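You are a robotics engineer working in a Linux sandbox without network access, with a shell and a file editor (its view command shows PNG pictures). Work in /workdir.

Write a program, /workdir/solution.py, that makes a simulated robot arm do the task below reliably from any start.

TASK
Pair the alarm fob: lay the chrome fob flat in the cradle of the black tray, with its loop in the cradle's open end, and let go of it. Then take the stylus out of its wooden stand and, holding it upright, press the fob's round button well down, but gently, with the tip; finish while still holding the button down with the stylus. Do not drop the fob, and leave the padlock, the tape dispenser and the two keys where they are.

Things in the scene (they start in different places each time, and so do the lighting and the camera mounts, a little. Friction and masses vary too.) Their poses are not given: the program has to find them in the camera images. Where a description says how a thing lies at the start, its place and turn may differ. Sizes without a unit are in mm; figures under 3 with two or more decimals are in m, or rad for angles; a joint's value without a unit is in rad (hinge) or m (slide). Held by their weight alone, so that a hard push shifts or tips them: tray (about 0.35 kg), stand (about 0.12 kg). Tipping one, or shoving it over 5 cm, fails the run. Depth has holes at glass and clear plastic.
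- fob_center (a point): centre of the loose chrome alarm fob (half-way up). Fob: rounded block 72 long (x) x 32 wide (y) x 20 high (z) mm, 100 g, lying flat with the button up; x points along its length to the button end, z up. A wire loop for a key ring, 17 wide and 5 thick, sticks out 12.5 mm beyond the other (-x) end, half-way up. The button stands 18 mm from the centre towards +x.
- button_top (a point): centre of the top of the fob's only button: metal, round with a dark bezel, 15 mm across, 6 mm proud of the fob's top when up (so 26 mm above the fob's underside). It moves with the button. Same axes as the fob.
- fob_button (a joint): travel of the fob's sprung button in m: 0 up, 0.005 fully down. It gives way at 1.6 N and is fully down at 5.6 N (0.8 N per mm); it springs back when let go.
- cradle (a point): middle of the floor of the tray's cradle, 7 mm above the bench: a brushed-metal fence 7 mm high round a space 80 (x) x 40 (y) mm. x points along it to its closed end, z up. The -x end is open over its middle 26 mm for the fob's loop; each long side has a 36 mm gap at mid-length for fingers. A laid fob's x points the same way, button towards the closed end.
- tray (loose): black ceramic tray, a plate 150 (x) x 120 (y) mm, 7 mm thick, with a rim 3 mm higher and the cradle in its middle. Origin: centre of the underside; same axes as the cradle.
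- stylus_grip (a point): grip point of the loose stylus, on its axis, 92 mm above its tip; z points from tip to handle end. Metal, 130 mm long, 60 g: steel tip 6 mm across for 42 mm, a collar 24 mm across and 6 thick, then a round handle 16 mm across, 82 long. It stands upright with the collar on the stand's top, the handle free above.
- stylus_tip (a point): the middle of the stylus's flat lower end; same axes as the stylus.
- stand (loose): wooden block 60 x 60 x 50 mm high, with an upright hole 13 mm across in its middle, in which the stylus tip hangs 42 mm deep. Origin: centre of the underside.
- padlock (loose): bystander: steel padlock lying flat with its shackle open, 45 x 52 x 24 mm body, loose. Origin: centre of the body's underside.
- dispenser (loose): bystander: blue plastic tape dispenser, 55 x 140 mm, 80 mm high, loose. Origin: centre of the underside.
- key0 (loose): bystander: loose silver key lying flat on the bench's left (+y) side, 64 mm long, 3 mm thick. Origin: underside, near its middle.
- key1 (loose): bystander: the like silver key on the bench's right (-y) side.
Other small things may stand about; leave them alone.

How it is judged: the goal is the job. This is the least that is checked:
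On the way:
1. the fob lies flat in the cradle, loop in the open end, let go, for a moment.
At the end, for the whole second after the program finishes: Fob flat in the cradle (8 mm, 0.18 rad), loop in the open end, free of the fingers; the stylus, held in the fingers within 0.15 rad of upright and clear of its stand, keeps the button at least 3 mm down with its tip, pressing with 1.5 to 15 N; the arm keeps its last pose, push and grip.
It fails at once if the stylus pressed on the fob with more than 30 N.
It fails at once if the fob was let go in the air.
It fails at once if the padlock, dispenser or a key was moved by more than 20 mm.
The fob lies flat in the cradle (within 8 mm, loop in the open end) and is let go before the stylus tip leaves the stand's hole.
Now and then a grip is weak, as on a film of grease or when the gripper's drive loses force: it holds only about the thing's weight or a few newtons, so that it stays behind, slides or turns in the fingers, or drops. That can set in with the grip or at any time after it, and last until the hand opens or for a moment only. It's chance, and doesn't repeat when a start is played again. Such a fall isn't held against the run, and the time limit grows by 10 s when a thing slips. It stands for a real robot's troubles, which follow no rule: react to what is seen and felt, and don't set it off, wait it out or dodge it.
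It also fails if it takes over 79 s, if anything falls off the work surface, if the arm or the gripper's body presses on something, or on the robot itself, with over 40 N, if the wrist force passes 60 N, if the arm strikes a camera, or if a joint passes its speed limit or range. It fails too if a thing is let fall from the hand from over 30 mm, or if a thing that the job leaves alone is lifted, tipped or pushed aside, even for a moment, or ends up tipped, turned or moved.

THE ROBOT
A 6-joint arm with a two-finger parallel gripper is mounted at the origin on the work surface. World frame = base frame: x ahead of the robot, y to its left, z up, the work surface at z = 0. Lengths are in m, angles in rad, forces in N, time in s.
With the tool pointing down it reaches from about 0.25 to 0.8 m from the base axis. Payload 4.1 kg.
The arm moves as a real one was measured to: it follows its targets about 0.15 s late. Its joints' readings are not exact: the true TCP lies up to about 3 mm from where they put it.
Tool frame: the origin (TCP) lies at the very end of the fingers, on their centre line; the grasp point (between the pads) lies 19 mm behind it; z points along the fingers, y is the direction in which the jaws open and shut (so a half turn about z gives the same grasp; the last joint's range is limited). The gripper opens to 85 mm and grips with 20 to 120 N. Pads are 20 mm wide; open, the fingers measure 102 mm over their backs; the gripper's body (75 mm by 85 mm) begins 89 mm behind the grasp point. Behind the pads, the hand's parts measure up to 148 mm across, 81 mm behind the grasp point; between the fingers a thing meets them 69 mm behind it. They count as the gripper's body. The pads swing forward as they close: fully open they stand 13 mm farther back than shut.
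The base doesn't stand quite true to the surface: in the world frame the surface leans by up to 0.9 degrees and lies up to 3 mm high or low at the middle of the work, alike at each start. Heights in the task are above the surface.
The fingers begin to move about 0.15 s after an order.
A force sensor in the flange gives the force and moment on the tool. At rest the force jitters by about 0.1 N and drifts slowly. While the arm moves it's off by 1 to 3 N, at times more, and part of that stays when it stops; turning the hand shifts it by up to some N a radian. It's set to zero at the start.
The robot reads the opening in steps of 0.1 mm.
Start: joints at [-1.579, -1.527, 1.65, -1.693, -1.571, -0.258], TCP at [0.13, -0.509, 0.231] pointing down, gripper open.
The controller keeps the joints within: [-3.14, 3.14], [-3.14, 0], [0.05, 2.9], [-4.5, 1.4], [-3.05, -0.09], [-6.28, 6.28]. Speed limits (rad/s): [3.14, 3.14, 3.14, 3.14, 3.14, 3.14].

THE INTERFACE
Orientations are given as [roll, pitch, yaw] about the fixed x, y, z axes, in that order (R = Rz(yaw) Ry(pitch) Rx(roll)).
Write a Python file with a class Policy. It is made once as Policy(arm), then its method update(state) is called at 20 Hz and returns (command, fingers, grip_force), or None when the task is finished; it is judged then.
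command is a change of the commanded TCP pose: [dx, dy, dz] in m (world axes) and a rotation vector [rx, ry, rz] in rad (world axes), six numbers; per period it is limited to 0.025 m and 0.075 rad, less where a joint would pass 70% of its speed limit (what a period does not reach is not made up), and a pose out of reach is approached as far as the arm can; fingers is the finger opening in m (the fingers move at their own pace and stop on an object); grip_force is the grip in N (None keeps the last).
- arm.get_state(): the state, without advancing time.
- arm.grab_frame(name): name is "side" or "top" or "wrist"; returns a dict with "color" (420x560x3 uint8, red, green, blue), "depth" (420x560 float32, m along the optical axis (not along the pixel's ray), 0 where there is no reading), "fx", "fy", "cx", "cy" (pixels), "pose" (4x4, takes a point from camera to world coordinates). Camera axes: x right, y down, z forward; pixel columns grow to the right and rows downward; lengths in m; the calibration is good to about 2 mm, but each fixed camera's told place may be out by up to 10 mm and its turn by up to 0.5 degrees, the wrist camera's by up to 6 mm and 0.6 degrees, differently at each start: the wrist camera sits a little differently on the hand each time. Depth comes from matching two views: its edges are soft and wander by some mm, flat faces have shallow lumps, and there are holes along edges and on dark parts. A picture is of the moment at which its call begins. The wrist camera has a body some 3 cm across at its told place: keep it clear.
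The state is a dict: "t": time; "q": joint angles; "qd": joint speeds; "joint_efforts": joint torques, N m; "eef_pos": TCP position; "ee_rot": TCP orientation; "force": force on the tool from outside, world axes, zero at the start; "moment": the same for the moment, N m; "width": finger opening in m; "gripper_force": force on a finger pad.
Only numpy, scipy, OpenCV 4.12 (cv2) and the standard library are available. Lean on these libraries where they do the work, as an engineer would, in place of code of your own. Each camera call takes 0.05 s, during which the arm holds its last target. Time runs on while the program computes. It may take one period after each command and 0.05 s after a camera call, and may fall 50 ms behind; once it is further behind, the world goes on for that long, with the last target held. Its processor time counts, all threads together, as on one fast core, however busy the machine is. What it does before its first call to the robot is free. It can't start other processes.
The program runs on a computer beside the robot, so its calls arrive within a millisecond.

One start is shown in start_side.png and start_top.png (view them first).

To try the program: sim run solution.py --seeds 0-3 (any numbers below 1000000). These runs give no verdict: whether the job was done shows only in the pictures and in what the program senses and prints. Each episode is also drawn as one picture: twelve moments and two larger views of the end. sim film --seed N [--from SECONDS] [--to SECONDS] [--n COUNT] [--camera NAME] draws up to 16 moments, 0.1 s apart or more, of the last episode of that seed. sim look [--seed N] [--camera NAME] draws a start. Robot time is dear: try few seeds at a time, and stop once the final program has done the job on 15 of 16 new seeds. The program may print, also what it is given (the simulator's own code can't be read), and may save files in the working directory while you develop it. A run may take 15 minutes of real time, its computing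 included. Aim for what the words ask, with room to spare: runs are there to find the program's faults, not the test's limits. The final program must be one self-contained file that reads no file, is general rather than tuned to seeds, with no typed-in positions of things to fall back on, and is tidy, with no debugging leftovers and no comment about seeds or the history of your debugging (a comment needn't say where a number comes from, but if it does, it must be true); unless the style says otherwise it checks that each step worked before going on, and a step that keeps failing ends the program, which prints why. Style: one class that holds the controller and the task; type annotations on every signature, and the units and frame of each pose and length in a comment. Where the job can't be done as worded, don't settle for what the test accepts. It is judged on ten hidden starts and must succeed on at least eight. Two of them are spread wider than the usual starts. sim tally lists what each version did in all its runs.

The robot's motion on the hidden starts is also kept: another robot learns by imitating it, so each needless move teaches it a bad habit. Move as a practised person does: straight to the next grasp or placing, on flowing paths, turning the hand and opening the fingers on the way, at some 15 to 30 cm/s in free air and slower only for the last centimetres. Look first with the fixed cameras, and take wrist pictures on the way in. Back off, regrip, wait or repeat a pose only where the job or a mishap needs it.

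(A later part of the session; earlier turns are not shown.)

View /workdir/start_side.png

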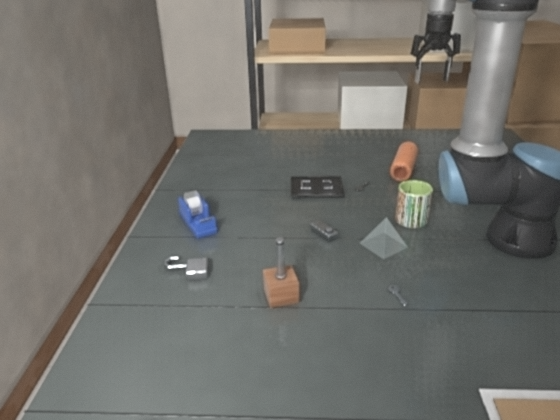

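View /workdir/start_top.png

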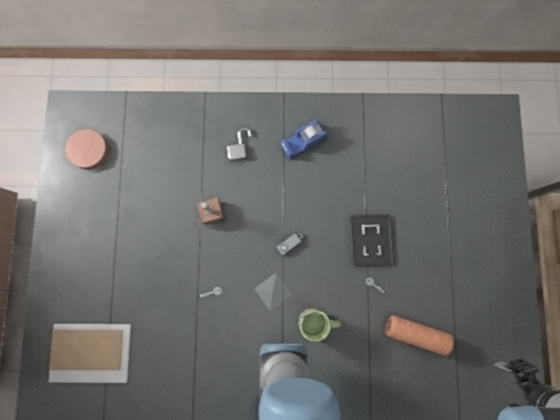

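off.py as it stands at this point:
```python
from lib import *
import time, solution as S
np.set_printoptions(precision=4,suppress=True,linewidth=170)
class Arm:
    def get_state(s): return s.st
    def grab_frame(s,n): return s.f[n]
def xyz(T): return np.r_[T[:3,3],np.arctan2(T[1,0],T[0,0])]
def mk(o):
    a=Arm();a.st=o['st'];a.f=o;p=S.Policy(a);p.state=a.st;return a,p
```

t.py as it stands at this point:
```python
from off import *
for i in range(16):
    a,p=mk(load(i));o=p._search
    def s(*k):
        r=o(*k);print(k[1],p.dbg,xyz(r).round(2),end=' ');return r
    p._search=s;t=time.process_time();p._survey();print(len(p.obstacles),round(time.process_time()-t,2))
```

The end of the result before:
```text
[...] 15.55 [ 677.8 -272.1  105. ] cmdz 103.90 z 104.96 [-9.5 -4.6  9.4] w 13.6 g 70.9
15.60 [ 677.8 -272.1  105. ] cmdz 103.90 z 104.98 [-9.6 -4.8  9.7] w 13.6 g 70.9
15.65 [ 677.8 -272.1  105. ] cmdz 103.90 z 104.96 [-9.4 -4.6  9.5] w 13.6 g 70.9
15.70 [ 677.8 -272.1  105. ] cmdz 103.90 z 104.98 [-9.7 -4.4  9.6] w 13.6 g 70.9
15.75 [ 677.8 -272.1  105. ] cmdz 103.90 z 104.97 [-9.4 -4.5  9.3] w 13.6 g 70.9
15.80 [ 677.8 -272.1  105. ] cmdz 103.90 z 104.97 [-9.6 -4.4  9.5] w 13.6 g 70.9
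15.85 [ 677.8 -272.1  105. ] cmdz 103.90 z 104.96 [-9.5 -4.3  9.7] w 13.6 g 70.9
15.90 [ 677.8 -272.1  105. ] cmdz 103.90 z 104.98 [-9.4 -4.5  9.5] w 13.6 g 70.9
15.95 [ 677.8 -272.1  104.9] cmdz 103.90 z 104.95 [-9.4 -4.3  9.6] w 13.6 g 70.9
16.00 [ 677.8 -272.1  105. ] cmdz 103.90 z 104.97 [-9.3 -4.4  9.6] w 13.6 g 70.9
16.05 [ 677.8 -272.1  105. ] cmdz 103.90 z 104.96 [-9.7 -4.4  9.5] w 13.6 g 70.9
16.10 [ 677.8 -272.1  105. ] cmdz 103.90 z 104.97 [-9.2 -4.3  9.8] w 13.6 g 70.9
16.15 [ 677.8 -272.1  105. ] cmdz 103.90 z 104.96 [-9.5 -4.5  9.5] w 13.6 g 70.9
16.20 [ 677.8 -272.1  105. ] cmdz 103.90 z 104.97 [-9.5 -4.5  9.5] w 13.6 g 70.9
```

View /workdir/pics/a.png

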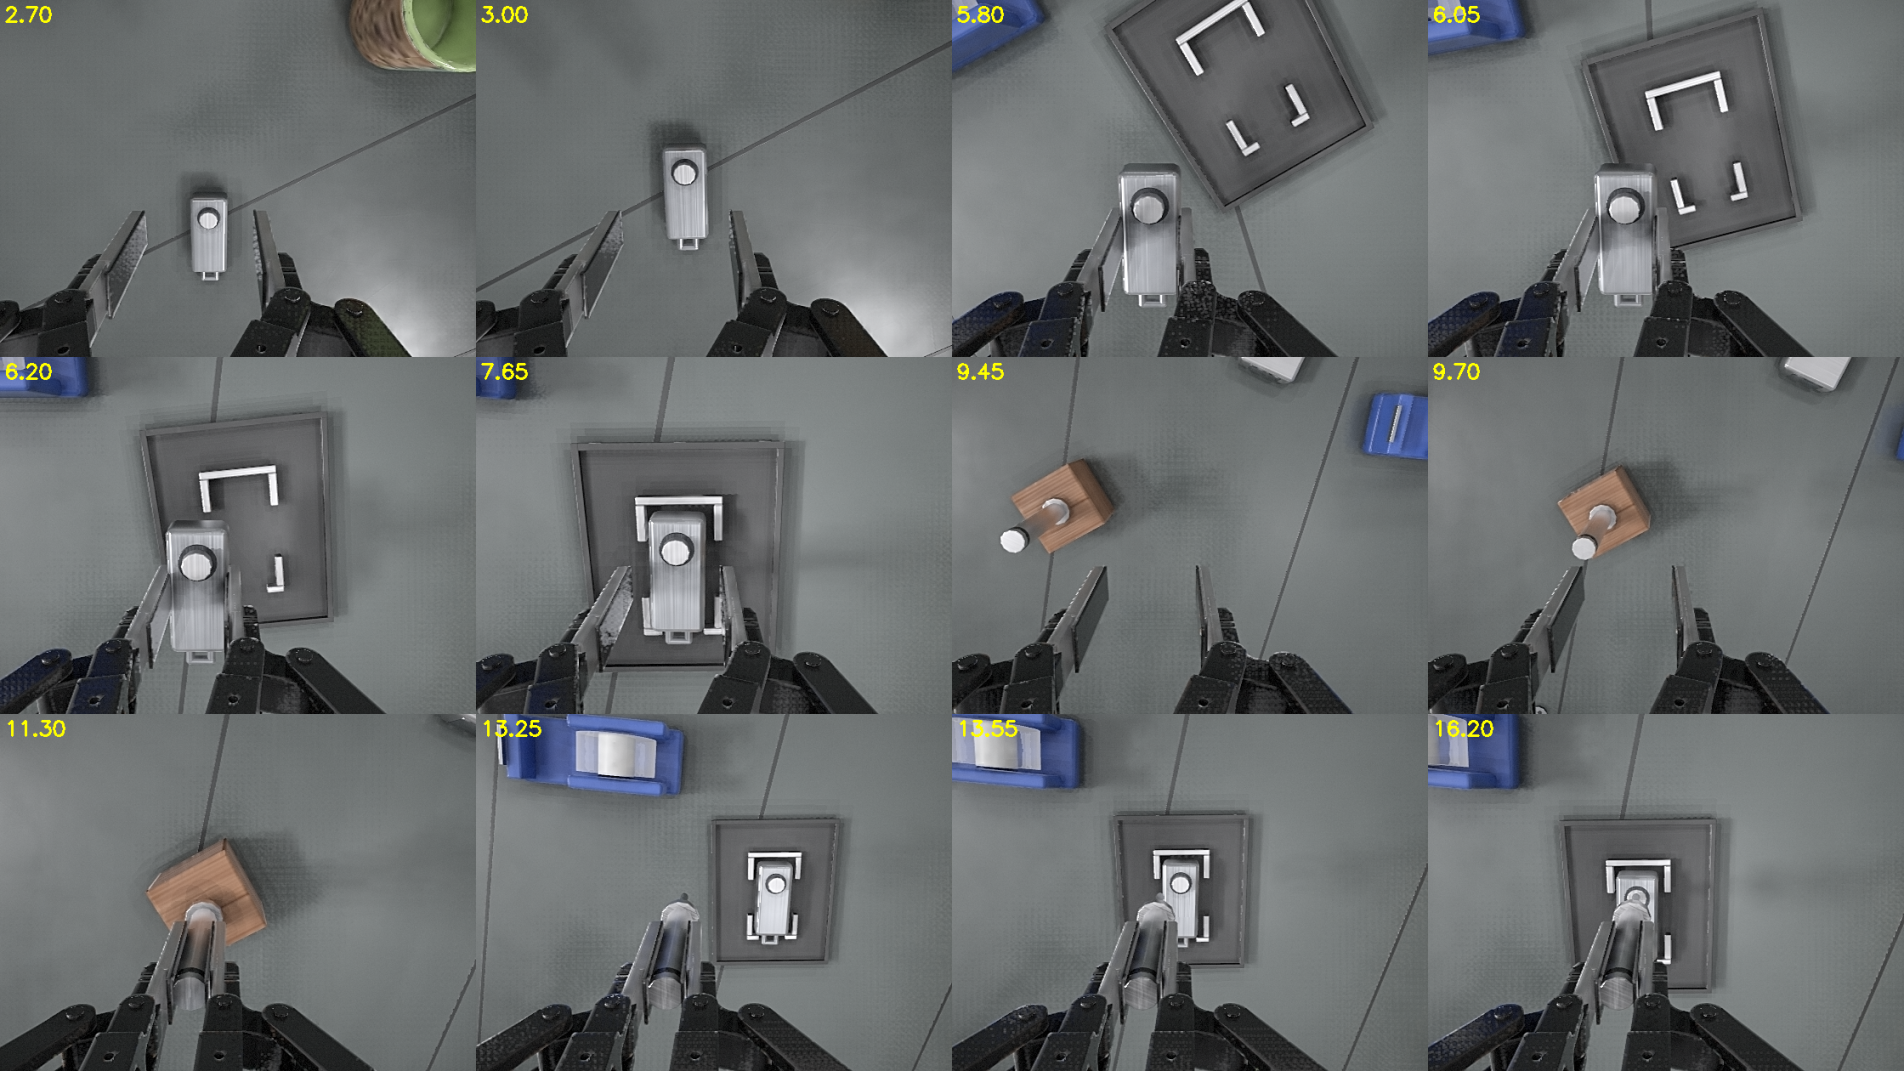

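```bash
cd /workdir; cat >> off.py <<'E'
def rec(k):
    fr,log,ev=pickle.load(open('/workdir/d/r%d.pkl'%k,'rb'));a,p=mk(dict(top=fr[0],wrist=fr[1],st=fr[1]['st']));p._survey();return fr,log,ev,a,p
def view(a,p,f):
    a.st=p.state=f['st'];a.f={f['name']:f}
    for k,v in f['vars'].items(): setattr(p,k,v.copy())
    return p._look(f['name'])
E
cat > t.py <<'E'
from off import *
fr,log,ev,a,p=rec(0);ims=[]
for f in (fr[3+1],fr[10],fr[11],fr[13]):
    v=view(a,p,f);l=p._local(v['tool'],v['points']);im=np.zeros((900,450,3),'u1')+255
    for lo,hi,c in((.005,.012,(200,200,255)),(0,.005,(255,0,0))):
        q=l[(abs(l[...,1])<hi)&(abs(l[...,1])>=lo)]
        for x,_,z in q: cv2.circle(im,(int(225+x*4500),int(450+z*4500)),1,c,-1)
    H=p.held
    if f is not fr[4]:
      for r,z0,z1 in((.003,0,.042),(.012,.042,.048),(.008,.048,.13)):
        P=np.array([H@[x,0,z,1] for x,z in((-r,z0),(r,z0),(r,z1),(-r,z1))]);cv2.polylines(im,[(P[:,[0,2]]*4500+[225,450]).astype('i4')],1,(0,160,0))
    d=cv2.applyColorMap(np.clip((f['depth']-.1)/.22*255,0,255).astype('u1'),cv2.COLORMAP_TURBO)
    c=np.hstack([cv2.resize(x[190:390,180:255],None,fx=3,fy=3) for x in(f['color'],d)])
    ims.append(np.vstack([im,c]))
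sv('a',np.hstack(ims))
E
python3 t.py
```

View /workdir/pics/a.png

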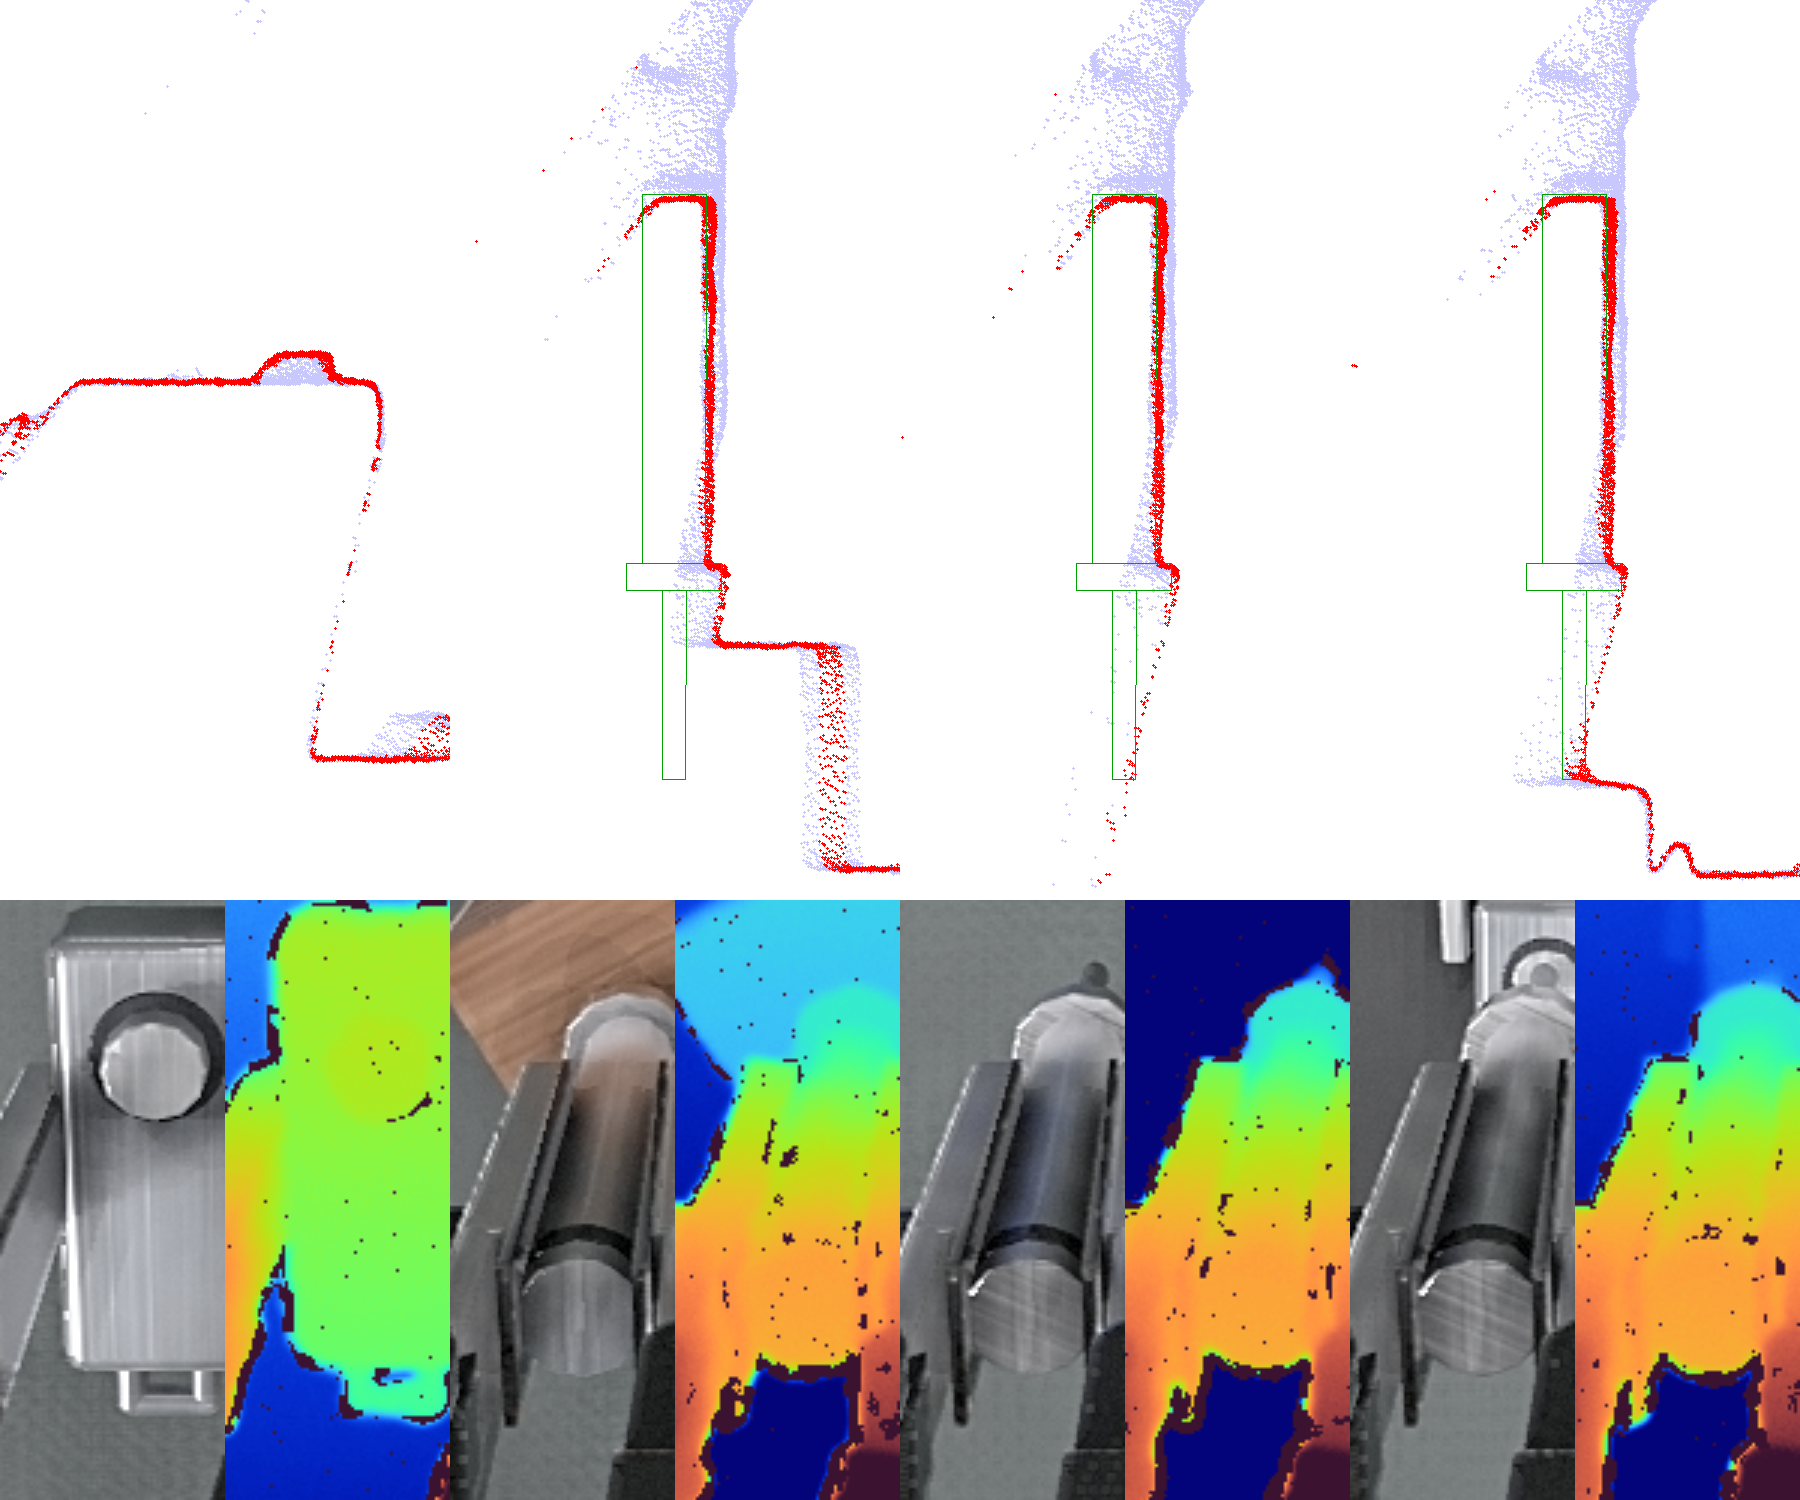

